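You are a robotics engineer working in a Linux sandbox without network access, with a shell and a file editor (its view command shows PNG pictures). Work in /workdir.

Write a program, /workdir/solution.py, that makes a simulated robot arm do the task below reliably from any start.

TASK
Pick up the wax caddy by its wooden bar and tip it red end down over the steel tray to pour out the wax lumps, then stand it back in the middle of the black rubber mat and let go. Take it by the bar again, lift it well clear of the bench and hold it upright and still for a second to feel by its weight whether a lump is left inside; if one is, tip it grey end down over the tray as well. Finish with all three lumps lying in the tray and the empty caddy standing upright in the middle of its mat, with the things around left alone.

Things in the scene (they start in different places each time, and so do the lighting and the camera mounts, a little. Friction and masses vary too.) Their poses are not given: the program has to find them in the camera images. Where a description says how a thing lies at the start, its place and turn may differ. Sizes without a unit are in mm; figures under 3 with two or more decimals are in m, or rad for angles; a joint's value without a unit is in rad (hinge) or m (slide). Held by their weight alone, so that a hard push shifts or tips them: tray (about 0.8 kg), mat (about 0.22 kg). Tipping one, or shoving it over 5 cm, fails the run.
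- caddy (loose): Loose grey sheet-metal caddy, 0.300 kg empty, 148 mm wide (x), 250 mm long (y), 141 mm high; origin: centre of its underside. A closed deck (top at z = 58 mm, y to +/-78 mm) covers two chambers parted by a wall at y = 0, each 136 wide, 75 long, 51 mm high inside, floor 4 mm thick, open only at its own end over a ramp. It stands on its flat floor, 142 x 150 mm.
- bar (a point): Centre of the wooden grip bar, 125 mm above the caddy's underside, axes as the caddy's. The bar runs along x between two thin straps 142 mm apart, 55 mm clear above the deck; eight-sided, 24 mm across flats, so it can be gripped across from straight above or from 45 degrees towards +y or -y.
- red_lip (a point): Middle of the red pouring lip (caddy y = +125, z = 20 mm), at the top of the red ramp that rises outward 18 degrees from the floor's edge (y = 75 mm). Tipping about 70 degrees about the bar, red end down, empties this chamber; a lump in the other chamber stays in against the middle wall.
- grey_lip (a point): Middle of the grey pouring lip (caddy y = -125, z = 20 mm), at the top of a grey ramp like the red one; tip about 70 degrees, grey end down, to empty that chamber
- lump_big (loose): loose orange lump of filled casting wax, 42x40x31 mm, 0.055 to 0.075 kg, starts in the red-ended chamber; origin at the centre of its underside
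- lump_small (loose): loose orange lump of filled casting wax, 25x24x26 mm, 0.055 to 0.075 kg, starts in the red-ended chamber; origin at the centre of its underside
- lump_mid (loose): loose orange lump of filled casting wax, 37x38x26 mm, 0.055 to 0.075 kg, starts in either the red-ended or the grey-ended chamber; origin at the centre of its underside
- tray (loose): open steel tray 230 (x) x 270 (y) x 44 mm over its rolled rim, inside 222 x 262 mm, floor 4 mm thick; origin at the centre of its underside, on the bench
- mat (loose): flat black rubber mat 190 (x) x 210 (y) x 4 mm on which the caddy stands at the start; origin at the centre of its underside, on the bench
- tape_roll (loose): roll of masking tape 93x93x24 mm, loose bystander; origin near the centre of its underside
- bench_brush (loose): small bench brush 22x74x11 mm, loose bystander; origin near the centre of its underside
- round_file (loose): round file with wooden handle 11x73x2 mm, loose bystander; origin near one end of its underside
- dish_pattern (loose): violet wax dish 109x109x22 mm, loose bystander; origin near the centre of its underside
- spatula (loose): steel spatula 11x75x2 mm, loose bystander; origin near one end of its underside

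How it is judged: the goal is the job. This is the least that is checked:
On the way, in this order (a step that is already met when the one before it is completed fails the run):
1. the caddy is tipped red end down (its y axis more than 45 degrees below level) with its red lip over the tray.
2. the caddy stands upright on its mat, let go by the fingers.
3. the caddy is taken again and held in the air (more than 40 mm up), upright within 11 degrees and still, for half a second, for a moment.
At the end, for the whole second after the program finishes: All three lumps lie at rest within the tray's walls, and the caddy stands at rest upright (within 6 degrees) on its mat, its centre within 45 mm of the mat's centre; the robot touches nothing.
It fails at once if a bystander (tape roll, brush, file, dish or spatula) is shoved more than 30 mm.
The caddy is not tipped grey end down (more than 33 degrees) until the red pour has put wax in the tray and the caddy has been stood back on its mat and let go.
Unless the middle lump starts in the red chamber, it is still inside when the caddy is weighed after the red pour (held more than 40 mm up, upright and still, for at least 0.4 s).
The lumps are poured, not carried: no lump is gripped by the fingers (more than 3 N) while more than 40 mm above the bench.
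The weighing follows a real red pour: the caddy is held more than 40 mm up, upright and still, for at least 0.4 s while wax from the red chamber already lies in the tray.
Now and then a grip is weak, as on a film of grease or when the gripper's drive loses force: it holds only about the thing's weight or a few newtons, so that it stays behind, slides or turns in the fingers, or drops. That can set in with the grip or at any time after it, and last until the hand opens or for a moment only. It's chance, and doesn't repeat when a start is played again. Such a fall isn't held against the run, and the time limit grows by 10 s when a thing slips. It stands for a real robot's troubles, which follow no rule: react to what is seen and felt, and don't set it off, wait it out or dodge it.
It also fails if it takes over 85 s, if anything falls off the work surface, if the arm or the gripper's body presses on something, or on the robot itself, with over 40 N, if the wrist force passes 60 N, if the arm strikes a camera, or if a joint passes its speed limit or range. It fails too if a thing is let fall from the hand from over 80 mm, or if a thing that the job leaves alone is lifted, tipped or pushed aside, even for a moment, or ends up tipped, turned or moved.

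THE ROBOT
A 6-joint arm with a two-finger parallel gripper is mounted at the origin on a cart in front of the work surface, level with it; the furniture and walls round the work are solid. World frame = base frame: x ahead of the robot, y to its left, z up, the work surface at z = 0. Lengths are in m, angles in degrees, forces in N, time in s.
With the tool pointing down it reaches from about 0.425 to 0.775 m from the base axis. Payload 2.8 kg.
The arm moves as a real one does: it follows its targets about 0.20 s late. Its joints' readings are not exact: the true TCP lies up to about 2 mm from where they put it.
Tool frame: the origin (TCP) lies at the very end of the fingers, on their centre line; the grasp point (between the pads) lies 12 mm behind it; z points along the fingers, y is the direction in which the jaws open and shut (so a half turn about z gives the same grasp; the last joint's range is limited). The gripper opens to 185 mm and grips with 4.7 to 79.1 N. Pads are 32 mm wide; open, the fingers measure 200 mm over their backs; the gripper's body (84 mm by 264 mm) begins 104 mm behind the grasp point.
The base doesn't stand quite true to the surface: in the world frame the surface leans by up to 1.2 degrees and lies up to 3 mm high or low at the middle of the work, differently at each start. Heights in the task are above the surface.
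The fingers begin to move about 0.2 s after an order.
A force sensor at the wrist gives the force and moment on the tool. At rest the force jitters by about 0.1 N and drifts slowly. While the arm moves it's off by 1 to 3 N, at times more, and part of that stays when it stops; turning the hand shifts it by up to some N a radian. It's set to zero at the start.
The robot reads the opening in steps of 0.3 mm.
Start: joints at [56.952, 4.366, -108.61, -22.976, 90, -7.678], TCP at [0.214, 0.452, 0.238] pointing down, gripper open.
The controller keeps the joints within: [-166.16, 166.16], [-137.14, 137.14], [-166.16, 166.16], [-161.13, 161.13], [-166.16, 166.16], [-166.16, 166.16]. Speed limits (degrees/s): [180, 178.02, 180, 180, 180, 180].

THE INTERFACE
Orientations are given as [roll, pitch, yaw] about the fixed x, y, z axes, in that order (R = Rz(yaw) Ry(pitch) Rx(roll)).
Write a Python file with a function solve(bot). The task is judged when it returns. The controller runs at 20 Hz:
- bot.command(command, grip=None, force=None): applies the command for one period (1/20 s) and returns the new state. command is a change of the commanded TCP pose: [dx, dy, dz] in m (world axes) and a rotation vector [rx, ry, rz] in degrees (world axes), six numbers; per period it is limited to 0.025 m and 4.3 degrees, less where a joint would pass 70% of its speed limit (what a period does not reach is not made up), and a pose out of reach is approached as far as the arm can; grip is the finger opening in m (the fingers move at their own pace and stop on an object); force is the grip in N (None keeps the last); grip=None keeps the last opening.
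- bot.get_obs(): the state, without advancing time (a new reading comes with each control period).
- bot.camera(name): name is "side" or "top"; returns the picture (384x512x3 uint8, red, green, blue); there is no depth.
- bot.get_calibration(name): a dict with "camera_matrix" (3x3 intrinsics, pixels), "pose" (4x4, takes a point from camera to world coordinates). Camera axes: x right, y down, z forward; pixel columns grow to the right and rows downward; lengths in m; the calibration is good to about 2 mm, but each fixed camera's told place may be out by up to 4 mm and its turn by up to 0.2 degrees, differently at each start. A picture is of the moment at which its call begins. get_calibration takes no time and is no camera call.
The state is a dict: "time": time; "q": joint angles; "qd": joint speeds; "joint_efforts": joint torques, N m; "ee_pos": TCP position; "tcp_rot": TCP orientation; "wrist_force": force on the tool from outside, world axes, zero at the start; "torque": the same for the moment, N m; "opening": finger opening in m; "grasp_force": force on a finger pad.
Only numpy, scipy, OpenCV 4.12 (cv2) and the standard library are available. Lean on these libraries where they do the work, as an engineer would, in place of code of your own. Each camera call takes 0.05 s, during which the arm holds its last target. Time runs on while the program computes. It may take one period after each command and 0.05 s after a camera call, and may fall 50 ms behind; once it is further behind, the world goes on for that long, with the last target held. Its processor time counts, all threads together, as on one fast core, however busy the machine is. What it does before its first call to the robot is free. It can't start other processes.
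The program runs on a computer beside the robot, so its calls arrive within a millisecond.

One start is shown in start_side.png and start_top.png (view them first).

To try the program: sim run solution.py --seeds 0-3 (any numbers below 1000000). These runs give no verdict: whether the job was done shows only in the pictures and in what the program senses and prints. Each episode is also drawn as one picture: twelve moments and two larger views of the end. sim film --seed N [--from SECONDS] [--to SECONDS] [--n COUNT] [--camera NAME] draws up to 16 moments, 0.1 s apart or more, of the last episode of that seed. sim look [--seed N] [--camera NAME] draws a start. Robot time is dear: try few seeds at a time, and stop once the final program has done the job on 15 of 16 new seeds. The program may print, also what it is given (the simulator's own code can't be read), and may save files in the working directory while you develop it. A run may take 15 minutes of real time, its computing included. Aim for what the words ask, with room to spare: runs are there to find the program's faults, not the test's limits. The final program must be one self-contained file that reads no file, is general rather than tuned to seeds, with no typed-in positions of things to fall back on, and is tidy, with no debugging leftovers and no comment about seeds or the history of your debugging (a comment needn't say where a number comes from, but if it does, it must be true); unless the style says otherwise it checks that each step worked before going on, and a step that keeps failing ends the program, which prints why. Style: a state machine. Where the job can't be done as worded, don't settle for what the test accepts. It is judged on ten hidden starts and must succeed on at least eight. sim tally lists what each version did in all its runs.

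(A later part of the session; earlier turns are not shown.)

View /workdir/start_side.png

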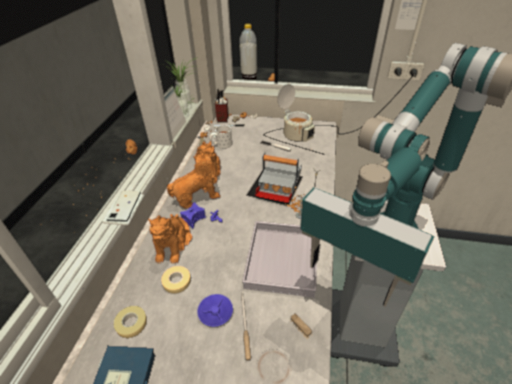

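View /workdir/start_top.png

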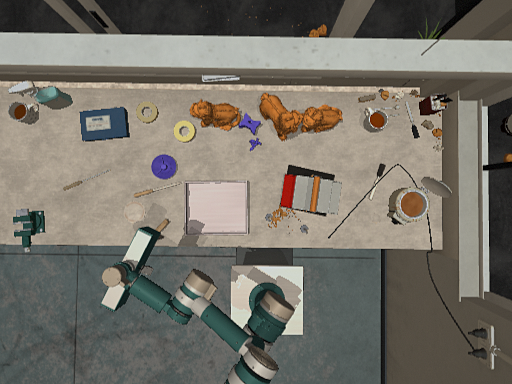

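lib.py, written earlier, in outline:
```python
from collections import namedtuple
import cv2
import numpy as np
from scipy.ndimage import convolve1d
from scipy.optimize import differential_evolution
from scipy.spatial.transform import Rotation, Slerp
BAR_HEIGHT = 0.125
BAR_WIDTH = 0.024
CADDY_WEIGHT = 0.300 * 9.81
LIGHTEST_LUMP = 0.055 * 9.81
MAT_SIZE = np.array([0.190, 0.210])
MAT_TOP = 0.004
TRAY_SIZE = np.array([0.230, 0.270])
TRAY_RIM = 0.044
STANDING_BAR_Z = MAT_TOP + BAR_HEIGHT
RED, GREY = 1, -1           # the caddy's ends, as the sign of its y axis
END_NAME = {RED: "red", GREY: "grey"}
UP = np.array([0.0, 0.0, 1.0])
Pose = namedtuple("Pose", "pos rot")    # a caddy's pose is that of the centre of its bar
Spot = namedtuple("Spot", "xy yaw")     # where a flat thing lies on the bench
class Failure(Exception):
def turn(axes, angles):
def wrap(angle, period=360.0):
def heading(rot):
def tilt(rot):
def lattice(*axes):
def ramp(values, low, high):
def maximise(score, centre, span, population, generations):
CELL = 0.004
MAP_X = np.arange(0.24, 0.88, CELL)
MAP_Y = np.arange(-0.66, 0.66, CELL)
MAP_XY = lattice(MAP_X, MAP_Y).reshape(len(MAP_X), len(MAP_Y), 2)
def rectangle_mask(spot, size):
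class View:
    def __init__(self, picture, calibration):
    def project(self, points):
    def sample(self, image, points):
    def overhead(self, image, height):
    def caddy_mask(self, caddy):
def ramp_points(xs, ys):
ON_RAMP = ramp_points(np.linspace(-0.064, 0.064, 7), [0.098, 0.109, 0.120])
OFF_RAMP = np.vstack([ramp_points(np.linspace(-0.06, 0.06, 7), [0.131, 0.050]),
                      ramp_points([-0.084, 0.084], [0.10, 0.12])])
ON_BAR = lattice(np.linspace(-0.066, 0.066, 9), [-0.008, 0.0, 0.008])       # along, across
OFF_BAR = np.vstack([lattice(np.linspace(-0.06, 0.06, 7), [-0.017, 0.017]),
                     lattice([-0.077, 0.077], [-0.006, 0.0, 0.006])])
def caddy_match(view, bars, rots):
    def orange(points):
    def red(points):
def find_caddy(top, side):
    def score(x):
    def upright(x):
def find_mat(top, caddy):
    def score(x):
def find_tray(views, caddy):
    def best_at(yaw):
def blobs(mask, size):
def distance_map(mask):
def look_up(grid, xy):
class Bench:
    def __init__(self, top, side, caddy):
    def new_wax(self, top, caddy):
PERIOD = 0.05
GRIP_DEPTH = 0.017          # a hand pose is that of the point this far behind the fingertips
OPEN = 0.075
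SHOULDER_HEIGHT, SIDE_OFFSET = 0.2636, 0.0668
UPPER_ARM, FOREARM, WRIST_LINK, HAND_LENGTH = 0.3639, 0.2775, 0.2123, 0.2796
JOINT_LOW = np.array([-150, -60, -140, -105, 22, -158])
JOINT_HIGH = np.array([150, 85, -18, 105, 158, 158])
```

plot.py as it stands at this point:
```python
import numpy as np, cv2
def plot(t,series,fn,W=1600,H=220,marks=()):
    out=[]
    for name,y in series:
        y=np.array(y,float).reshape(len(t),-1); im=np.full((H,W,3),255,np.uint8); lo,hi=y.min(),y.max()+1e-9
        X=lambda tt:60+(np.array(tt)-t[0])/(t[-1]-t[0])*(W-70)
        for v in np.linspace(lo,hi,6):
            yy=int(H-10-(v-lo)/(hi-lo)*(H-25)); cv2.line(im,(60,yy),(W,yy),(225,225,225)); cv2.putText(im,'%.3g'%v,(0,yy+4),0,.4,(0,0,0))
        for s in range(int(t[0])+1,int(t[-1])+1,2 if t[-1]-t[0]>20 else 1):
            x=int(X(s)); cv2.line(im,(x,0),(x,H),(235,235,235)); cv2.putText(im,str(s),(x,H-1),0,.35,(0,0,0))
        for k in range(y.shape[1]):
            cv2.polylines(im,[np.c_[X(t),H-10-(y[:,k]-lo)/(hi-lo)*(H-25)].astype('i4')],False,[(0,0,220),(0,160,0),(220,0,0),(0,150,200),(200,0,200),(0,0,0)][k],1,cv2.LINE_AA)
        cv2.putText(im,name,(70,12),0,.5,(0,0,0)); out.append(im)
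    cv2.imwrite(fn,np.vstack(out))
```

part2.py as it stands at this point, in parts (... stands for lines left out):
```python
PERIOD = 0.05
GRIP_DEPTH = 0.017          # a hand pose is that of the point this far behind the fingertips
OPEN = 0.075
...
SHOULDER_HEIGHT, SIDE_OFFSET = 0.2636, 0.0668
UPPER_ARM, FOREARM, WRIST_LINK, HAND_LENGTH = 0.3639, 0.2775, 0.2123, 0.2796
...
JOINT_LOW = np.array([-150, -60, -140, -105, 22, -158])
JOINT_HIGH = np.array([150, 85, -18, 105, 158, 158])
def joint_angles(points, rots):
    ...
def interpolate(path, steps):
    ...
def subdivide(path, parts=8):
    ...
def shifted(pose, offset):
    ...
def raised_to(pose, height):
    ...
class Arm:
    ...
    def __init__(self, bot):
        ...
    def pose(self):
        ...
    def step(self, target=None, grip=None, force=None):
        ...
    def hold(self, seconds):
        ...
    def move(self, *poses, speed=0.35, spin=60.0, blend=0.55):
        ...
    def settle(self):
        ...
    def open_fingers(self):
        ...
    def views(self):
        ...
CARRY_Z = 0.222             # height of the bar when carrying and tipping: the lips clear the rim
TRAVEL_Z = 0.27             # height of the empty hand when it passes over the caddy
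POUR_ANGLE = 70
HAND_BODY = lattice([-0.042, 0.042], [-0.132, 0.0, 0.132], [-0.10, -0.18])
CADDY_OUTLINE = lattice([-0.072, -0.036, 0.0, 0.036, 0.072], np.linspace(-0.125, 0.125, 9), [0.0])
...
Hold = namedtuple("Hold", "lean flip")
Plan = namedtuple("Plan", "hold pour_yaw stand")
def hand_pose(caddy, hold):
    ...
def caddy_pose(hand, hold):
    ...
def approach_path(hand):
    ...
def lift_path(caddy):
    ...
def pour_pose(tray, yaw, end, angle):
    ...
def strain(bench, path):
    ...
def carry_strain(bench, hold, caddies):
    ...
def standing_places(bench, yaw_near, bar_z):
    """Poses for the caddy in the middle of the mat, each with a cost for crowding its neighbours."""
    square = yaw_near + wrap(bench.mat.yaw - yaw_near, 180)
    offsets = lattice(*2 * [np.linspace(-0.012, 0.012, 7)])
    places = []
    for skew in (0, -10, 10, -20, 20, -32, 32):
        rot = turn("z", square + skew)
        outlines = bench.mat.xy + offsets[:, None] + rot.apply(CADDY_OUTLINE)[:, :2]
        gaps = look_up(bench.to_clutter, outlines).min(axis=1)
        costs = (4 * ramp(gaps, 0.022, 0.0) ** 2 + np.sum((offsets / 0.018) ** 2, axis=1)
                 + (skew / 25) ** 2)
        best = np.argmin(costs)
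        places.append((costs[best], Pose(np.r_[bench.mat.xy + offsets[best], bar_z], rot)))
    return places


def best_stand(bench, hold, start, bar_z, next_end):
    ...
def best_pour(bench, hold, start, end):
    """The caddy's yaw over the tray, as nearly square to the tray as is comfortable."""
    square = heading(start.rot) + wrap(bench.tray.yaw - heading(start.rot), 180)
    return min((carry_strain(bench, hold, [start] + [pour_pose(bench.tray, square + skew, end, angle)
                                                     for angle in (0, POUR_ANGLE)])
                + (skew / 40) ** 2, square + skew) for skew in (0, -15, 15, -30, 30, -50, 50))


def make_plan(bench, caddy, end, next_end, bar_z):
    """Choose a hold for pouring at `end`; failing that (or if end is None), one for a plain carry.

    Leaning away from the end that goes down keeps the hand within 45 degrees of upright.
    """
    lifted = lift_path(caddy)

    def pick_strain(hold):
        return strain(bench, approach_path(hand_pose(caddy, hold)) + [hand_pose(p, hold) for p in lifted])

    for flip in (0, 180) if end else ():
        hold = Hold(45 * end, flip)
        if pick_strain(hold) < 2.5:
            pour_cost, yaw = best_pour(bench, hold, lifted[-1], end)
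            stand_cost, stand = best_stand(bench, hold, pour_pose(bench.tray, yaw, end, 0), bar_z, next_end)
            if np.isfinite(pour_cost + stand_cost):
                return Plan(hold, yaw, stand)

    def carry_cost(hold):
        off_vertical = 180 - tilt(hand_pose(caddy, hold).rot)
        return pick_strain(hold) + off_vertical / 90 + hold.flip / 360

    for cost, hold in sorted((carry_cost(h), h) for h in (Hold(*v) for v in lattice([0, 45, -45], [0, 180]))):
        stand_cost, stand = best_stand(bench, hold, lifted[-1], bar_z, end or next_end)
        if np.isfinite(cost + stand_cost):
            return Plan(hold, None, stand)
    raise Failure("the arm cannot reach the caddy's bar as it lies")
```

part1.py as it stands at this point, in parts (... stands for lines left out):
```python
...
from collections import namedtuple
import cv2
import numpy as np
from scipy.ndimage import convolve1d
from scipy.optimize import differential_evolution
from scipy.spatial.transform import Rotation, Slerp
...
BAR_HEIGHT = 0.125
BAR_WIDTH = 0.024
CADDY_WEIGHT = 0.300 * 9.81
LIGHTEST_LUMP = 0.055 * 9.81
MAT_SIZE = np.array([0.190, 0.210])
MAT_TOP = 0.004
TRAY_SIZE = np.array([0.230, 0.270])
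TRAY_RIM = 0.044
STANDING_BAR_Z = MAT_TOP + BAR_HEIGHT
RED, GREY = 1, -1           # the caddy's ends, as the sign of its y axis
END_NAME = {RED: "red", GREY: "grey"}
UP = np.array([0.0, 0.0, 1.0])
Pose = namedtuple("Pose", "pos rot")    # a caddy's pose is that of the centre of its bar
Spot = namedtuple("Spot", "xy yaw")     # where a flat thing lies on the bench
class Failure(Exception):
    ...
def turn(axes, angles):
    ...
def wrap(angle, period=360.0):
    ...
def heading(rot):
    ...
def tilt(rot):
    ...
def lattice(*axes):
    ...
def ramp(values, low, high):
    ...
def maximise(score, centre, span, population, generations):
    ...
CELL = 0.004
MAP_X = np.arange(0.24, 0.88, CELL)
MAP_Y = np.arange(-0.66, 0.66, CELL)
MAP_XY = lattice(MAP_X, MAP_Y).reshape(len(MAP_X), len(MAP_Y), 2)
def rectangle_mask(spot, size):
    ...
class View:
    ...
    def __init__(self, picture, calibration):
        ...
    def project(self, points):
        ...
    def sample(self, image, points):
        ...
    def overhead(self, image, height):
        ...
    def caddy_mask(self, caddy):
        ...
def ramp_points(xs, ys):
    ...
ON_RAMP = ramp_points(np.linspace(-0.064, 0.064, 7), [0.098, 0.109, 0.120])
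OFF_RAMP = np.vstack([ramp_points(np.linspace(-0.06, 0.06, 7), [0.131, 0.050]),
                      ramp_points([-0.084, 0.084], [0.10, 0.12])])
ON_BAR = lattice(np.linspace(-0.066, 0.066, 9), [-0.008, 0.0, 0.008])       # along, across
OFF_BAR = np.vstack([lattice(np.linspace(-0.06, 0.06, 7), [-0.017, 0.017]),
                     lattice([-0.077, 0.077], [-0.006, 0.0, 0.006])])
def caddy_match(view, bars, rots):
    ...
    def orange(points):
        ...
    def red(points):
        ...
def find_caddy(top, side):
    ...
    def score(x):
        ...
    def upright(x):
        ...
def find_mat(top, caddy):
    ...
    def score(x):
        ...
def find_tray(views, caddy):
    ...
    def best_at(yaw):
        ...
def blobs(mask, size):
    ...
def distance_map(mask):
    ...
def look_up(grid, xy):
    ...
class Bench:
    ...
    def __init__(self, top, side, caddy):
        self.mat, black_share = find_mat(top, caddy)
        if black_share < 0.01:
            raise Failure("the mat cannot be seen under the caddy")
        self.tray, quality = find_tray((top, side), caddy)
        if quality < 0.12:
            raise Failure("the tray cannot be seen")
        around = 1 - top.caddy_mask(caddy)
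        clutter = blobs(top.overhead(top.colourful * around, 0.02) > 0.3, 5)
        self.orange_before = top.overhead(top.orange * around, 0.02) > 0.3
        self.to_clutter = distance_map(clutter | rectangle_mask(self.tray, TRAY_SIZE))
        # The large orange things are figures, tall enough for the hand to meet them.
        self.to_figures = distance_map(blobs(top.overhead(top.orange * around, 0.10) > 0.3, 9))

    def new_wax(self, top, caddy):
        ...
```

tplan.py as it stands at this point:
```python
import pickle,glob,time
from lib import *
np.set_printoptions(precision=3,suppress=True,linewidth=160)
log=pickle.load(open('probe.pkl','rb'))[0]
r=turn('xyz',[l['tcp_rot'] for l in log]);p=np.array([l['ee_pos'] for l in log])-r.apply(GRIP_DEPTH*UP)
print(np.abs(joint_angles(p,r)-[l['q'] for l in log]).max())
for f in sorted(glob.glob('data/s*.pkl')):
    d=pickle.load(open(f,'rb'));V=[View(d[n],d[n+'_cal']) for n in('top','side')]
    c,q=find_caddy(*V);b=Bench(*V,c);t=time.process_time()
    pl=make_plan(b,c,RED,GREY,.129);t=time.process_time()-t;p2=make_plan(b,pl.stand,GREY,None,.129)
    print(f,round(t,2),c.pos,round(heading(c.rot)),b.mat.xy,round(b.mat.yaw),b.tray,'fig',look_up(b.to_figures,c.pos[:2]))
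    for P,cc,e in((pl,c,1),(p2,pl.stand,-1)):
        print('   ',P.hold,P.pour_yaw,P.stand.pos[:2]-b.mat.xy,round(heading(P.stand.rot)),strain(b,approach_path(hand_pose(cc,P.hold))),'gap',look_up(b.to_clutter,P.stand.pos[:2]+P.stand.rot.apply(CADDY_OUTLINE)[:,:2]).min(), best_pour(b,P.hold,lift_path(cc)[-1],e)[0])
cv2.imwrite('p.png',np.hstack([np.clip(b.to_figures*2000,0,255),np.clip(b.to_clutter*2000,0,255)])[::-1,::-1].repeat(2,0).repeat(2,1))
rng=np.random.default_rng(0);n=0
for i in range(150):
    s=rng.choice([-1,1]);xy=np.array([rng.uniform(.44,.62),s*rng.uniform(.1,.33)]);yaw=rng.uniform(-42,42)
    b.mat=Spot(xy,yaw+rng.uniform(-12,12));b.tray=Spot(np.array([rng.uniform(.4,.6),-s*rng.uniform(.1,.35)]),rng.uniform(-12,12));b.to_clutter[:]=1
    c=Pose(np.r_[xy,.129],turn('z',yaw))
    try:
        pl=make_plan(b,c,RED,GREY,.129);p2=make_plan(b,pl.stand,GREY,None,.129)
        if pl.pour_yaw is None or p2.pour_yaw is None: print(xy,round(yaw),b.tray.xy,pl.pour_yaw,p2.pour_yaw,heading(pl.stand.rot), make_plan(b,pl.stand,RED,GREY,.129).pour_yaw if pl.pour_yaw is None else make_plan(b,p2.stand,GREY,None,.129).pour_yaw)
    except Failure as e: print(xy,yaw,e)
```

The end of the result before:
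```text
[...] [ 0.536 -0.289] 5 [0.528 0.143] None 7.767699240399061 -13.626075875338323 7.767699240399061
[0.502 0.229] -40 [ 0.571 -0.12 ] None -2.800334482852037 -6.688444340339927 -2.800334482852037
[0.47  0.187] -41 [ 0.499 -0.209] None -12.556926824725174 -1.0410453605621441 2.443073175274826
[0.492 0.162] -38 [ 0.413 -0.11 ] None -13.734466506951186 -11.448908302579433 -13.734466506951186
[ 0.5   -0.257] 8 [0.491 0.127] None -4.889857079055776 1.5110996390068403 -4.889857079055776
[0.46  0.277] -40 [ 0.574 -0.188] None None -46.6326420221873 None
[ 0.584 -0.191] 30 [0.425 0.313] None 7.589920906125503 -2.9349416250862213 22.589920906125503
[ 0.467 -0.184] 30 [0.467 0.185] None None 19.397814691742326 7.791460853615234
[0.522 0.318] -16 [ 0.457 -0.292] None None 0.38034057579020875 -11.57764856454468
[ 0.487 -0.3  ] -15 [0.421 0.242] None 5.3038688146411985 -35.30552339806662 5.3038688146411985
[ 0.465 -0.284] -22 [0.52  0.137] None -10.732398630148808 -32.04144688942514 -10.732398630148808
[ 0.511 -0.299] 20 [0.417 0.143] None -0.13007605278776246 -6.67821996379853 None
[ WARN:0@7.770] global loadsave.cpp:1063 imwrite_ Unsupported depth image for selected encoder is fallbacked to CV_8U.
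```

```bash
cd /workdir; cat > t2.py <<'E'
from lib import *
np.set_printoptions(precision=0,suppress=True,linewidth=200)
for xy in ((.524,.12),(.447,.263),(.555,-.256),(.5,-.3),(.5,.3)):
  for lean in (45,-45,0,-70,70):
    s=''
    for yaw in (-40,-20,0,20,40):
        c=Pose(np.r_[xy,.129 if abs(lean)<50 else .222],turn('z',yaw));h=hand_pose(c,Hold(lean,0));P=approach_path(h)+[raised_to(h,CARRY_Z)] if abs(lean)<50 else [h,h]
        q=joint_angles(*interpolate(P,subdivide(P)));m=np.minimum(q-JOINT_LOW,JOINT_HIGH-q);i=np.unravel_index(m.argmin(),m.shape)
        s+=' | %3d %s %-22s'%(yaw,'*' if m.min()<0 else ' ',q[i[0],1:5])
    print(xy,'%3d'%lean,s)
E
python3 t2.py
```

```text
(0.524, 0.12)  45  | -40 * [  51. -145. -131.  129.] | -20   [  31. -137.  -82.  135.] |   0   [  26. -119.  -41.  133.] |  20   [ 29. -98.  -9. 127.]  |  40   [ 38. -44.  45. 117.] 
(0.524, 0.12) -45  | -40 * [60.  0. 71. 68.]      | -20   [ 40. -43.  42.  59.]  |   0   [ 32. -98. -18.  50.]  |  20   [  31. -118.  -54.   45.] |  40   [  41. -132.  -98.   47.]
(0.524, 0.12)   0  | -40   [  22. -116.  -49.   90.] | -20   [  22. -116.  -49.   90.] |   0   [  22. -116.  -49.   90.] |  20   [  22. -116.  -49.   90.] |  40   [  22. -116.  -49.   90.]
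(0.524, 0.12) -70  | -40 * [70.  0. 87. 61.]      | -20 * [69.  0. 84. 48.]      |   0   [ 41. -61.  41.  35.]  |  20   [  26. -103.  -10.   23.] |  40 * [  46. -131. -108.   21.]
(0.524, 0.12)  70  | -40 * [  65. -141. -158.  153.] | -20 * [  23. -137.  -62.  160.] |   0   [ 23. -97.  14. 152.]  |  20   [ 40. -61.  48. 139.]  |  40 * [ 65.  -7.  83. 126.] 
(0.447, 0.263)  45  | -40 * [  61. -161. -167.  121.] | -20 * [  49. -149. -129.  131.] |   0   [  29. -139.  -79.  135.] |  20   [  23. -120.  -36.  132.] |  40   [ 28. -99.  -7. 126.] 
(0.447, 0.263) -45  | -40 * [60.  0. 74. 77.]      | -20 * [ 52. -16.  62.  67.]  |   0   [ 35. -84.   3.  57.]  |  20   [  29. -104.  -23.   49.] |  40   [  30. -124.  -60.   45.]
(0.447, 0.263)   0  | -40   [  20. -120.  -50.   90.] | -20   [  20. -120.  -50.   90.] |   0   [  20. -120.  -50.   90.] |  20   [  20. -120.  -50.   90.] |  40   [  20. -120.  -50.   90.]
(0.447, 0.263) -70  | -40 * [70.  0. 89. 73.]      | -20 * [69.  0. 88. 60.]      |   0   [ 55. -29.  68.  47.]  |  20   [ 36. -71.  35.  34.]  |  40   [  23. -111.  -18.   22.]
(0.447, 0.263)  70  | -40 * [  77. -140.  172.  135.] | -20 * [  62. -148. -155.  156.] |   0 * [  16. -134.  -42.  159.] |  20   [ 23. -95.  20. 149.]  |  40   [ 39. -62.  49. 137.] 
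(0.555, -0.256)  45  | -40   [  34. -107.  -43.  134.] | -20   [ 38. -85.  -8. 129.]  |   0 * [ 61.   0.  65. 119.]  |  20 * [ 62.   0.  69. 110.]  |  40 * [ 63.   0.  71. 100.] 
(0.555, -0.256) -45  | -40   [ 42. -78.  -7.  50.]  | -20   [  39. -100.  -43.   45.] |   0   [  44. -116.  -83.   47.] |  20 * [  53. -123. -117.   56.] |  40 * [  54. -132. -138.   70.]
(0.555, -0.256)   0  | -40   [  31. -101.  -42.   90.] | -20   [  31. -101.  -42.   90.] |   0   [  31. -101.  -42.   90.] |  20   [  31. -101.  -42.   90.] |  40   [  31. -101.  -42.   90.]
(0.555, -0.256) -70  | -40   [ 59. -25.  59.  35.]  | -20   [ 36. -85.  -1.  23.]  |   0 * [  49. -115.  -94.   21.] |  20 * [  65. -112. -142.   36.] |  40 * [  69. -116. -163.   61.]
(0.555, -0.256)  70  | -40   [ 30. -92.   3. 155.]  | -20   [ 49. -43.  52. 143.]  |   0 * [ 70.   0.  84. 130.]  |  20 * [ 71.   0.  86. 116.]  |  40 * [ 72.   0.  87. 103.] 
(0.5, -0.3)  45  | -40   [  31. -107.  -32.  133.] | -20   [ 36. -84.  -1. 126.]  |   0 * [ 60.   0.  68. 116.]  |  20 * [ 61.   0.  71. 106.]  |  40 * [62.  0. 72. 96.]     
(0.5, -0.3) -45  | -40   [ 37. -92. -20.  48.]  | -20   [  37. -112.  -58.   45.] |   0   [  46. -124.  -99.   48.] |  20 * [  56. -130. -130.   60.] |  40 * [  54. -143. -150.   76.]
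(0.5, -0.3)   0  | -40   [  28. -107.  -44.   90.] | -20   [  28. -107.  -44.   90.] |   0   [  28. -107.  -44.   90.] |  20   [  28. -107.  -44.   90.] |  40   [  28. -107.  -44.   90.]
(0.5, -0.3) -70  | -40   [ 44. -57.  38.  31.]  | -20 * [  31. -104.  -27.   21.] |   0 * [  55. -120. -118.   24.] |  20 * [  67. -118. -155.   43.] |  40 * [  71. -123. -173.   70.]
(0.5, -0.3)  70  | -40   [ 31. -82.  21. 151.]  | -20   [ 52. -37.  60. 138.]  |   0 * [ 70.   0.  86. 125.]  |  20 * [ 71.   0.  88. 111.]  |  40 * [72.  0. 88. 98.]     
(0.5, 0.3)  45  | -40 * [  53. -144. -144.  117.] | -20 * [  49. -135. -119.  129.] |   0   [  33. -127.  -74.  135.] |  20   [  31. -109.  -36.  133.] |  40   [ 36. -86.  -4. 127.] 
(0.5, 0.3) -45  | -40 * [62.  0. 71. 77.]      | -20 * [62.  0. 68. 67.]      |   0   [ 50. -23.  50.  58.]  |  20   [ 37. -90. -17.  49.]  |  40   [  36. -110.  -54.   45.]
(0.5, 0.3)   0  | -40   [  28. -107.  -44.   90.] | -20   [  28. -107.  -44.   90.] |   0   [  28. -107.  -44.   90.] |  20   [  28. -107.  -44.   90.] |  40   [  28. -107.  -44.   90.]
(0.5, 0.3) -70  | -40 * [72.  0. 87. 73.]      | -20 * [71.  0. 86. 60.]      |   0 * [70.  0. 82. 46.]      |  20   [ 46. -52.  42.  33.]  |  40 * [  31. -100.  -19.   22.]
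(0.5, 0.3)  70  | -40 * [  70. -127. -171.  130.] | -20 * [  62. -131. -146.  152.] |   0 * [  29. -128.  -62.  160.] |  20   [ 30. -87.  17. 152.]  |  40   [ 49. -42.  57. 139.]
```

```bash
cd /workdir; python3 - <<'E'
s=open('part2.py').read()
s=s.replace("for skew in (0, -10, 10, -20, 20, -32, 32):","for skew in range(-84, 85, 7):")
s=s.replace("+ (skew / 25) ** 2)","+ 0.6 * np.sin(np.radians(skew)) ** 2)")
s=s.replace("""+ (skew / 40) ** 2, square + skew) for skew in (0, -15, 15, -30, 30, -50, 50))""","""+ (skew / 50) ** 2, square + skew) for skew in range(-63, 64, 7))""")
a=s.index("def make_plan");
s=s[:a]+'''def make_plan(bench, caddy, end, next_end, bar_z, must_lean):
    """Choose a hold for pouring at `end`; failing that (or if end is None), one for a plain carry.

    Leaning away from the end that goes down keeps the hand within 45 degrees of upright, so it is
    preferred; from straight above the bar can be taken at any yaw.
    """
    lifted = lift_path(caddy)

    def pick_strain(hold):
        return strain(bench, approach_path(hand_pose(caddy, hold)) + [hand_pose(p, hold) for p in lifted])

    def pour_plan(hold):
        cost = pick_strain(hold) + (hold.lean == 0) * 0.5
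        if cost > 3:
            return np.inf, None
        pour_cost, yaw = best_pour(bench, hold, lifted[-1], end)
        stand_cost, stand = best_stand(bench, hold, pour_pose(bench.tray, yaw, end, 0), bar_z, next_end)
        return cost + pour_cost + stand_cost, Plan(hold, yaw, stand)

    def carry_plan(hold):
        cost = pick_strain(hold) + (180 - tilt(hand_pose(caddy, hold).rot)) / 90
        if np.isinf(cost):
            return np.inf, None
        stand_cost, stand = best_stand(bench, hold, lifted[-1], bar_z, end or next_end)
        return cost + stand_cost, Plan(hold, None, stand)

    pour_leans = [] if not end else [45 * end] if must_lean else [45 * end, 0]
    for planner, leans in ((pour_plan, pour_leans), (carry_plan, [0, 45, -45])):
        for flip in (0, 180):
            cost, plan = min((planner(Hold(lean, flip)) for lean in leans),
                             key=lambda option: option[0], default=(np.inf, None))
            if np.isfinite(cost):
                return plan
    raise Failure("the arm cannot reach the caddy's bar as it lies")
'''
open('part2.py','w').write(s)
s=open('part1.py').read()
s=s.replace("""clutter = blobs(top.overhead(top.colourful * around, 0.02) > 0.3, 5)
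""","""clutter = blobs(top.overhead(top.colourful * around, 0.02) > 0.25, 5)
        clutter &= ~rectangle_mask(self.mat, MAT_SIZE)
""")
open('part1.py','w').write(s)
s=open('tplan.py').read()
s=s.replace("RED,GREY,.129)","RED,GREY,.129,False)").replace("GREY,None,.129)","GREY,None,.129,True)")
open('tplan.py','w').write(s)
E
cat part1.py part2.py > lib.py; OMP_NUM_THREADS=1 python3 tplan.py
cat > part3.py <<'E'


# ---------------------------------------------------------------------------- the job

SOFT_GRIP, FIRM_GRIP = 10.0, 70.0       # N
SENSOR_TO_BAR = 0.20
MAX_TRIES = 4


class Slip(Exception):
    """The grip on the bar is not what it was."""


class Bump(Exception):
    """The hand has met something on its way."""


class Job:
    """The state machine: each state is a method that returns the next one (None when done)."""

    def __init__(self, bot):
        self.arm = Arm(bot)
        self.lookout = self.arm.pose()
        self.bench = self.caddy = self.plan = self.tare = None
        self.bar_z = STANDING_BAR_Z
        self.to_pour = RED
        self.stood = False
        self.weighed = False
        self.tries = {}

    def run(self):
        state = self.survey
        while state:
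            self.say(state.__name__)
            try:
                state = state()
            except Slip as slip:
                self.arm.watch = None
                self.say(f"slip: {slip}")
                state = self.recover

    def say(self, text):
        print(f"{self.arm.obs['time']:5.1f} s  {text}")

    def retry(self, trouble):
        self.say(trouble)
        self.tries[trouble] = self.tries.get(trouble, 0) + 1
        if self.tries[trouble] >= MAX_TRIES:
            raise Failure(f"{trouble}, {MAX_TRIES} times")

    def hand(self, caddy):
        return hand_pose(caddy, self.plan.hold)

    def locate(self):
        for _ in range(MAX_TRIES):
            top, side = self.arm.views()
            self.caddy, quality = find_caddy(top, side)
            if quality > 0.45:
                return top, side
        raise Failure("the caddy cannot be seen")

    def watch_grip(self):
        obs = self.arm.obs
        if obs["opening"] < BAR_WIDTH - 0.006:
            raise Slip("the bar has left the fingers")

    def guard(self, limit):
        rest = self.arm.obs["wrist_force"]

        def watch():
            if np.linalg.norm(self.arm.obs["wrist_force"] - rest) > limit:
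                raise Bump
        return watch

    def load(self, loaded, empty, hand):
        change = loaded - empty
        lever = np.cross(hand.rot.apply(SENSOR_TO_BAR * UP), -UP)
        self.say(f"LOAD lean {self.plan.hold.lean} F {change[:3].round(2)} M {turn('z', heading(hand.rot)).inv().apply(change[3:]).round(3)}")
        if self.plan.hold.lean == 0:
            return -change[2]
        return change[3:] @ lever / (lever @ lever)

    def survey(self):
        self.arm.step(grip=OPEN)
        self.bench = Bench(*self.locate(), self.caddy)
        return self.choose

    def choose(self):
        must_weigh = self.stood and not self.weighed
        end = GREY if must_weigh else self.to_pour
        self.plan = make_plan(self.bench, self.caddy, end, None if self.stood else GREY, self.bar_z, must_weigh)
        self.say(f"{self.caddy.pos.round(3)} {self.caddy.rot.as_euler('xyz', degrees=True).round()} {self.plan.hold} {self.plan.pour_yaw} {heading(self.plan.stand.rot):.0f}")
        return self.approach

    def approach(self):
        arm = self.arm
        above, ready, hand = approach_path(self.hand(self.caddy))
        arm.move(raised_to(arm.target, above.pos[2]), above, ready)
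        arm.watch = self.guard(10)
        try:
            arm.move(hand, speed=0.08, blend=0.3)
            arm.settle()
        except Bump:
            arm.watch = None
            arm.move(ready, above)
            self.retry("the hand bumped on its way to the bar")
            return self.look_again
        arm.watch = None
        return self.grasp

    def grasp(self):
        arm = self.arm
        self.tare = arm.hold(0.5)
        jaw_axis = arm.target.rot.apply([0, 1, 0])
        start = arm.target.pos
        steady = 0
        for tick in range(70):
            push = (arm.obs["wrist_force"] - self.tare[:3]) @ jaw_axis
            give = np.sign(push) * ramp(abs(push), 0.5, 10) * 0.0006
            arm.step(shifted(arm.target, give * jaw_axis), grip=max(0.044 - 0.0015 * tick, 0), force=SOFT_GRIP)
            steady = steady + 1 if arm.obs["grasp_force"] > SOFT_GRIP / 2 and abs(push) < 2 else 0
            if steady >= 3 or arm.obs["opening"] < BAR_WIDTH / 2:
                break
        arm.step(grip=0.0, force=FIRM_GRIP)
        arm.hold(0.4)
        self.say(f"gave {(arm.target.pos - start) @ jaw_axis:.4f} opening {arm.obs['opening']} force {arm.obs['grasp_force']}")
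        if abs(arm.obs["opening"] - BAR_WIDTH) > 0.004:
            self.retry("the fingers did not close on the bar")
            return self.recover
        self.caddy = caddy_pose(arm.target, self.plan.hold)
        self.pick_z = self.caddy.pos[2]
        arm.watch = self.watch_grip
        return self.lift

    def lift(self):
        self.arm.move(*map(self.hand, lift_path(self.caddy)), speed=0.12)
        self.arm.settle()
        return self.weigh

    def weigh(self):
        weight = self.load(self.arm.hold(1.0), self.tare, self.arm.target)
        self.say(f"weight {weight:.2f}")
        if self.stood and not self.weighed:
            self.weighed = True
            self.to_pour = GREY if weight > CADDY_WEIGHT + 0.35 else None
        return self.pour if self.to_pour and self.plan.pour_yaw is not None else self.set_down

    def pour(self):
        arm, end = self.arm, self.to_pour
        level, tipped = (self.hand(pour_pose(self.bench.tray, self.plan.pour_yaw, end, angle))
                         for angle in (0, POUR_ANGLE))
        arm.move(level)
        arm.move(tipped, spin=35)
        arm.hold(1.0)
        arm.move(level, spin=50)
        self.to_pour = None
        return self.set_down

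    def set_down(self):
        arm = self.arm
        stand = Pose(np.r_[self.plan.stand.pos[:2], self.pick_z], self.plan.stand.rot)
        arm.move(self.hand(raised_to(stand, CARRY_Z)), self.hand(shifted(stand, 0.04 * UP)))
        arm.move(self.hand(shifted(stand, 0.015 * UP)), speed=0.08, blend=0.3)
        arm.settle()
        self.carried = arm.hold(0.4)
        while arm.obs["wrist_force"][2] - self.carried[2] < 2.0:
            if arm.target.pos[2] < stand.pos[2] - 0.02:
                raise Failure("the caddy does not touch down on the mat")
            arm.step(shifted(arm.target, -0.0006 * UP))
        arm.step(Pose(np.r_[arm.target.pos[:2], arm.pose().pos[2]], arm.target.rot))
        self.say(f"touch {arm.target.pos[2] - stand.pos[2]:.4f}")
        return self.release

    def release(self):
        arm = self.arm
        arm.watch = None
        self.caddy = caddy_pose(arm.target, self.plan.hold)
        arm.open_fingers()
        left = self.load(self.carried, arm.hold(0.4), arm.target)
        self.say(f"left {left:.2f}")
        arm.move(*approach_path(arm.target)[1::-1], speed=0.25)
        self.stood = self.stood or self.to_pour is None
        return self.inspect if self.weighed and not self.to_pour else self.choose

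    def recover(self):
        arm = self.arm
        arm.hold(0.5)
        arm.open_fingers()
        arm.move(*approach_path(arm.target)[1::-1], speed=0.15)
        return self.look_again

    def look_again(self):
        self.arm.move(raised_to(self.lookout, 0.3), speed=0.45)
        self.locate()
        return self.choose

    def inspect(self):
        self.arm.move(raised_to(self.lookout, 0.3), speed=0.45)
        top, _ = self.locate()
        self.say(f"{self.caddy.pos[:2] - self.bench.mat.xy} {tilt(self.caddy.rot)} wax {self.bench.new_wax(top, self.caddy)}")


def solve(bot):
    try:
        Job(bot).run()
    except Failure as failure:
        print(f"stopped: {failure}")
E
cat > wrap.py <<'E'


import pickle as _pk, os as _os
class _Log:
    def __init__(s,bot): s.b=bot; s.log=[]; s.ims=[]
    def get_obs(s): return s.b.get_obs()
    def get_calibration(s,n): return s.b.get_calibration(n)
    def camera(s,n):
        im=s.b.camera(n); s.ims.append((len(s.log),n,im)); return im
    def command(s,c,grip=None,force=None):
        o=s.b.command(c,grip=grip,force=force); s.log.append(dict(o,c=np.array(c))); return o
_solve=solve
def solve(bot):
    L=_Log(bot)
    try: _solve(L)
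    finally:
        cal={n:bot.get_calibration(n) for n in ('top','side')}
        name='%d'%(abs(cal['top']['pose'][0,3])*1e7%1e5)
        print('log',name)
        _pk.dump((L.log,L.ims,cal),open('/workdir/logs/%s.pkl'%name,'wb'))
E
mkdir -p logs; cat > mk.sh <<'E'
cat part1.py part2.py part3.py > solution.py; cat solution.py wrap.py > dev.py
E
sh mk.sh; sim run dev.py --seeds 0-2
```

```text
0.01480518125539021
data/s00.pkl 0.05 [0.524 0.12  0.129] -41 [0.515 0.121] -39 Spot(xy=array([ 0.512, -0.228]), yaw=np.int64(-12)) fig 0.22066358
    Hold(lean=0, flip=0) -33.0 [0. 0.] -18 0.003135472889480665 gap 0.059187595 0.5782545467133089
    Hold(lean=-45, flip=0) -11.999999999999996 [0. 0.] -18 0.0 gap 0.059187595 0.0063080453595772525
data/s01.pkl 0.03 [ 0.555 -0.256  0.133] 21 [ 0.567 -0.255] 24 Spot(xy=array([0.568, 0.344]), yaw=np.int64(0)) fig 0.18230079
    Hold(lean=0, flip=0) 21.000000000000007 [0. 0.] -4 0.0 gap 0.08718759 0.945260724621326
    Hold(lean=-45, flip=0) 13.999999999999998 [0. 0.] -4 0.005021298679820721 gap 0.08718759 0.08475040120711586
data/s02.pkl 0.05 [0.584 0.208 0.13 ] 10 [0.573 0.221] -1 Spot(xy=array([ 0.536, -0.108]), yaw=np.int64(8)) fig 0.15278761
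    Hold(lean=45, flip=0) 7.9999999999999964 [0. 0.] 6 0.00011150837884636501 gap 0.0392 0.0002111961587460248
    Hold(lean=-45, flip=0) 0.9999999999999982 [0. 0.] 6 0.0 gap 0.0392 0.025914820089971084
data/s03.pkl 0.05 [ 0.562 -0.214  0.129] -1 [ 0.574 -0.208] 2 Spot(xy=array([0.404, 0.228]), yaw=np.int64(-4)) fig 0.16800001
    Hold(lean=45, flip=0) 16.999999999999996 [0. 0.] -5 0.19348998939541862 gap 0.0511504 0.25096806217659556
    Hold(lean=-45, flip=0) 16.999999999999996 [0. 0.] -5 0.006399106487692075 gap 0.0511504 0.27039482724610603
data/s04.pkl 0.05 [0.486 0.293 0.13 ] -2 [0.482 0.277] 1 Spot(xy=array([ 0.532, -0.212]), yaw=np.int64(-8)) fig 0.26132715
    Hold(lean=45, flip=0) -7.999999999999995 [0. 0.] 15 0.40235402741348797 gap 0.0383628 0.1830139203947487
    Hold(lean=-45, flip=0) -7.999999999999995 [0. 0.] 1 0.0 gap 0.024787601 0.0063708791685562205
data/s05.pkl 0.05 [0.488 0.3   0.131] 36 [0.499 0.29 ] 24 Spot(xy=array([ 0.476, -0.3  ]), yaw=np.int64(-10)) fig 0.26290235
    Hold(lean=45, flip=0) -10.0 [0. 0.] 31 0.0 gap 0.0263628 0.0
    Hold(lean=-45, flip=0) -16.999999999999996 [0. 0.] 31 0.0014510216903033475 gap 0.0263628 0.0778380923600416
data/s06.pkl 0.07 [0.447 0.263 0.131] -7 [0.447 0.262] 2 Spot(xy=array([ 0.524, -0.304]), yaw=np.int64(8)) fig 0.299814
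    Hold(lean=0, flip=0) -34.0 [0. 0.] 2 0.040532118605697914 gap 0.08477519 1.3290734525115853
    Hold(lean=-45, flip=0) -6.000000000000007 [0. 0.] -5 0.0 gap 0.08158759 0.1002474378746828
data/s07.pkl 0.12 [ 0.511 -0.176  0.129] -7 [ 0.503 -0.16 ] 7 Spot(xy=array([0.532, 0.2  ]), yaw=np.int64(0)) fig 0.22368997
    Hold(lean=45, flip=0) 5.329070518200751e-15 [0. 0.] -14 0.0 gap 0.08800001 0.0041185073290502215
    Hold(lean=-45, flip=0) 5.329070518200751e-15 [0. 0.] -14 0.004734527316576536 gap 0.08800001 0.0026466261493467216
seed 0: ran (48.18 s, 0.63 s of it while the program computed)
  peaks (forces smoothed over 0.04 s; joint_speed as a share of its limit): {'wrist_N': 7.48, 'joint_speed': 0.34}
  printed:
      0.0 s  survey
      0.1 s  choose
      0.1 s  [0.583 0.208 0.13 ] [ 0.  0. 10.] Hold(lean=45, flip=0) 8.000000000000007 6
      0.1 s  approach
      4.5 s  grasp
      6.5 s  gave 0.0002 opening 0.0234 force 70.00456547364593
      6.5 s  lift
      8.2 s  weigh
      9.2 s  LOAD lean 45 F [ 0.02  0.08 -4.73] M [-0.804 -0.014 -0.004]
      9.2 s  weight 5.68
      9.2 s  pour
     16.3 s  set_down
     20.9 s  touch 0.0022
     20.9 s  release
     21.8 s  LOAD lean 45 F [-0.06 -0.13 -3.55] M [-0.59   0.006  0.004]
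     21.8 s  left 4.18
     23.0 s  choose
     23.0 s  [0.573 0.221 0.132] [0. 0. 6.] Hold(lean=-45, flip=0) 0.9999999999999947 6
     23.0 s  approach
     26.8 s  grasp
     28.8 s  gave 0.0000 opening 0.023712 force 69.97957136482
     28.8 s  lift
     30.5 s  weigh
     31.5 s  LOAD lean -45 F [ 0.11  0.04 -3.57] M [0.629 0.002 0.001]
     31.5 s  weight 4.45
     31.5 s  pour
     38.7 s  set_down
     42.8 s  touch 0.0069
     42.8 s  release
     43.7 s  LOAD lean -45 F [ 0.11  0.04 -3.  ] M [ 0.509 -0.007  0.002]
     43.7 s  left 3.60
     44.9 s  inspect
     46.7 s  [-0.00036373 -0.0027111 ] 0.0 wax (np.float64(0.002224), np.float64(0.0))
    log 17597
seed 1: ran (53.42 s, 0.62 s of it while the program computed)
  peaks (forces smoothed over 0.04 s; joint_speed as a share of its limit): {'wrist_N': 10.47, 'joint_speed': 0.43}
  printed:
      0.0 s  survey
      0.1 s  choose
      0.1 s  [ 0.556 -0.256  0.132] [ 0.  0. 20.] Hold(lean=0, flip=0) 20.999999999999993 -4
      0.1 s  approach
      5.3 s  grasp
      7.9 s  gave 0.0046 opening 0.023712 force 69.9937018356286
      7.9 s  lift
      9.5 s  weigh
     10.5 s  LOAD lean 0 F [-0.06 -0.03 -5.02] M [-0.012  0.032 -0.001]
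     10.5 s  weight 5.02
     10.5 s  pour
     18.6 s  set_down
     24.1 s  touch -0.0011
     24.1 s  release
     25.0 s  LOAD lean 0 F [-0.19 -0.06 -3.59] M [ 0.014  0.018 -0.009]
     25.0 s  left 3.59
     26.2 s  choose
     26.2 s  [ 0.567 -0.256  0.131] [ 0.  0. -4.] Hold(lean=-45, flip=0) 14.000000000000005 -4
     26.2 s  approach
     29.3 s  grasp
     31.4 s  gave -0.0006 opening 0.024024 force 20.597791181062348
     31.4 s  lift
     33.1 s  weigh
     34.1 s  LOAD lean -45 F [-0.16 -0.18 -3.68] M [ 0.625  0.018 -0.012]
     34.1 s  weight 4.42
     34.1 s  pour
     42.1 s  set_down
     47.5 s  touch 0.0010
     47.5 s  release
     48.4 s  LOAD lean -45 F [-0.18 -0.09 -3.06] M [ 0.497  0.019 -0.017]
     48.4 s  left 3.51
     49.6 s  inspect
     51.9 s  [0.00244213 0.00077122] 0.0 wax (np.float64(0.002288), np.float64(0.0))
    log 3611
seed 2: ran (50.02 s, 0.72 s of it while the program computed)
  peaks (forces smoothed over 0.04 s; joint_speed as a share of its limit): {'wrist_N': 19.71, 'joint_speed': 0.44}
  printed:
      0.0 s  survey
      0.1 s  choose
      0.1 s  [0.524 0.12  0.129] [  0.   0. -41.] Hold(lean=0, flip=0) -32.99999999999999 -18
      0.1 s  approach
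      4.8 s  grasp
      7.2 s  gave 0.0051 opening 0.0234 force 70.0014116987586
      7.2 s  lift
      8.9 s  weigh
      9.9 s  LOAD lean 0 F [ 0.02  0.1  -5.01] M [ 0.014 -0.006  0.001]
      9.9 s  weight 5.01
      9.9 s  pour
     17.3 s  set_down
     22.3 s  touch -0.0034
     22.3 s  release
     23.2 s  LOAD lean 0 F [-0.06  0.08 -3.92] M [ 0.032 -0.012  0.001]
     23.2 s  left 3.92
     24.4 s  choose
     24.4 s  [0.515 0.121 0.125] [  0.   0. -18.] Hold(lean=-45, flip=0) -12.000000000000004 -18
     24.4 s  approach
     27.6 s  grasp
     29.7 s  gave 0.0010 opening 0.0234 force 69.92397596128285
     29.7 s  lift
     31.4 s  weigh
     32.4 s  LOAD lean -45 F [ 0.02  0.13 -3.93] M [ 0.625 -0.016 -0.002]
     32.4 s  weight 4.42
     32.4 s  pour
     39.7 s  set_down
     44.2 s  touch 0.0020
     44.2 s  release
     45.1 s  LOAD lean -45 F [ 0.11 -0.05 -2.73] M [ 0.493 -0.009  0.005]
     45.1 s  left 3.49
     46.4 s  inspect
     48.5 s  [0.00289793 0.00817458] 0.0 wax (np.float64(0.0025599999999999998), np.float64(0.0))
    log 21517
seed 0 drawn, picture: /workdir/pics/film_12_0.png
seed 1 drawn, picture: /workdir/pics/film_12_1.png
seed 2 drawn, picture: /workdir/pics/film_12_2.png
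3 run
[ WARN:0@7.383] global loadsave.cpp:1063 imwrite_ Unsupported depth image for selected encoder is fallbacked to CV_8U.
```

View /workdir/pics/film_12_1.png

```bash
cd /workdir; cat > pl.py <<'E'
import sys,pickle,numpy as np
from plot import plot
log,ims,cal=pickle.load(open('logs/%s.pkl'%sys.argv[1],'rb'))
if len(sys.argv)>2: log=[l for l in log if float(sys.argv[2])<=l['time']<=float(sys.argv[3])]
g=lambda k:np.array([l[k] for l in log])
plot(g('time'),[('q',g('q')),('z',g('ee_pos')[:,2]),('F',g('wrist_force')),('M',g('torque')),('opening',np.clip(g('opening'),.021,.028)),('gf',g('grasp_force'))],'p.png')
E
python3 pl.py 3611; sim tally
```

View /workdir/p.png

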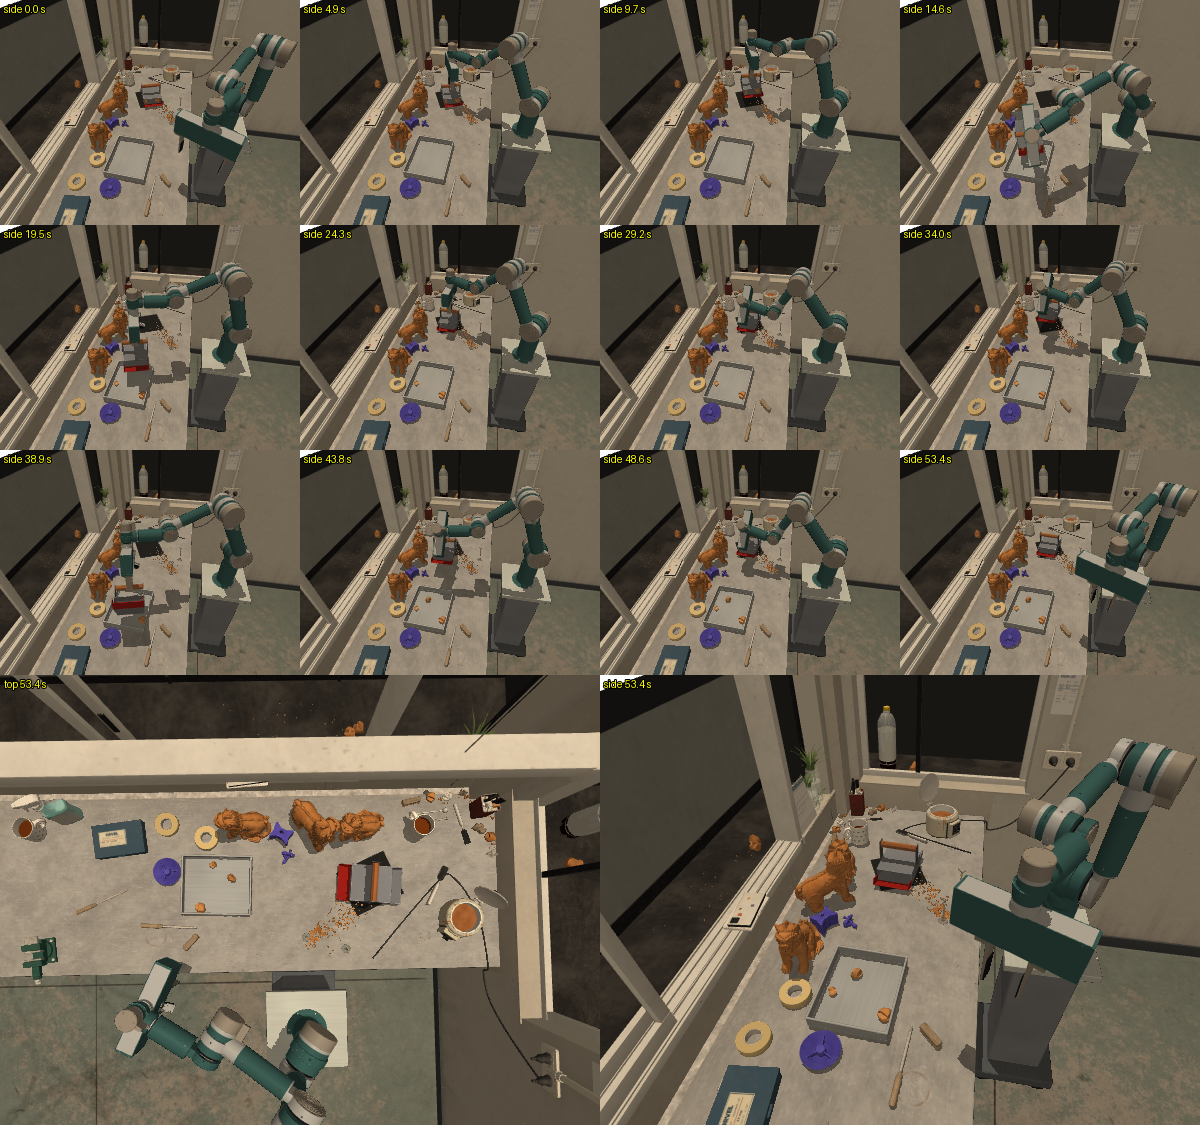

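```text
version 1, grab.py: 8 runs, on seeds 0-7; peak wrist force 0 N, highest fall 0 mm, largest shift of a thing to be left alone 0 mm
version 2, probe.py: 1 runs, on seeds 3; peak wrist force 2 N, highest fall 0 mm, largest shift of a thing to be left alone 0 mm
version 3, dev.py: 3 runs, on seeds 0-2; peak wrist force 20 N, highest fall 52 mm, largest shift of a thing to be left alone 0 mm
The program as it stands hasn't run.
```

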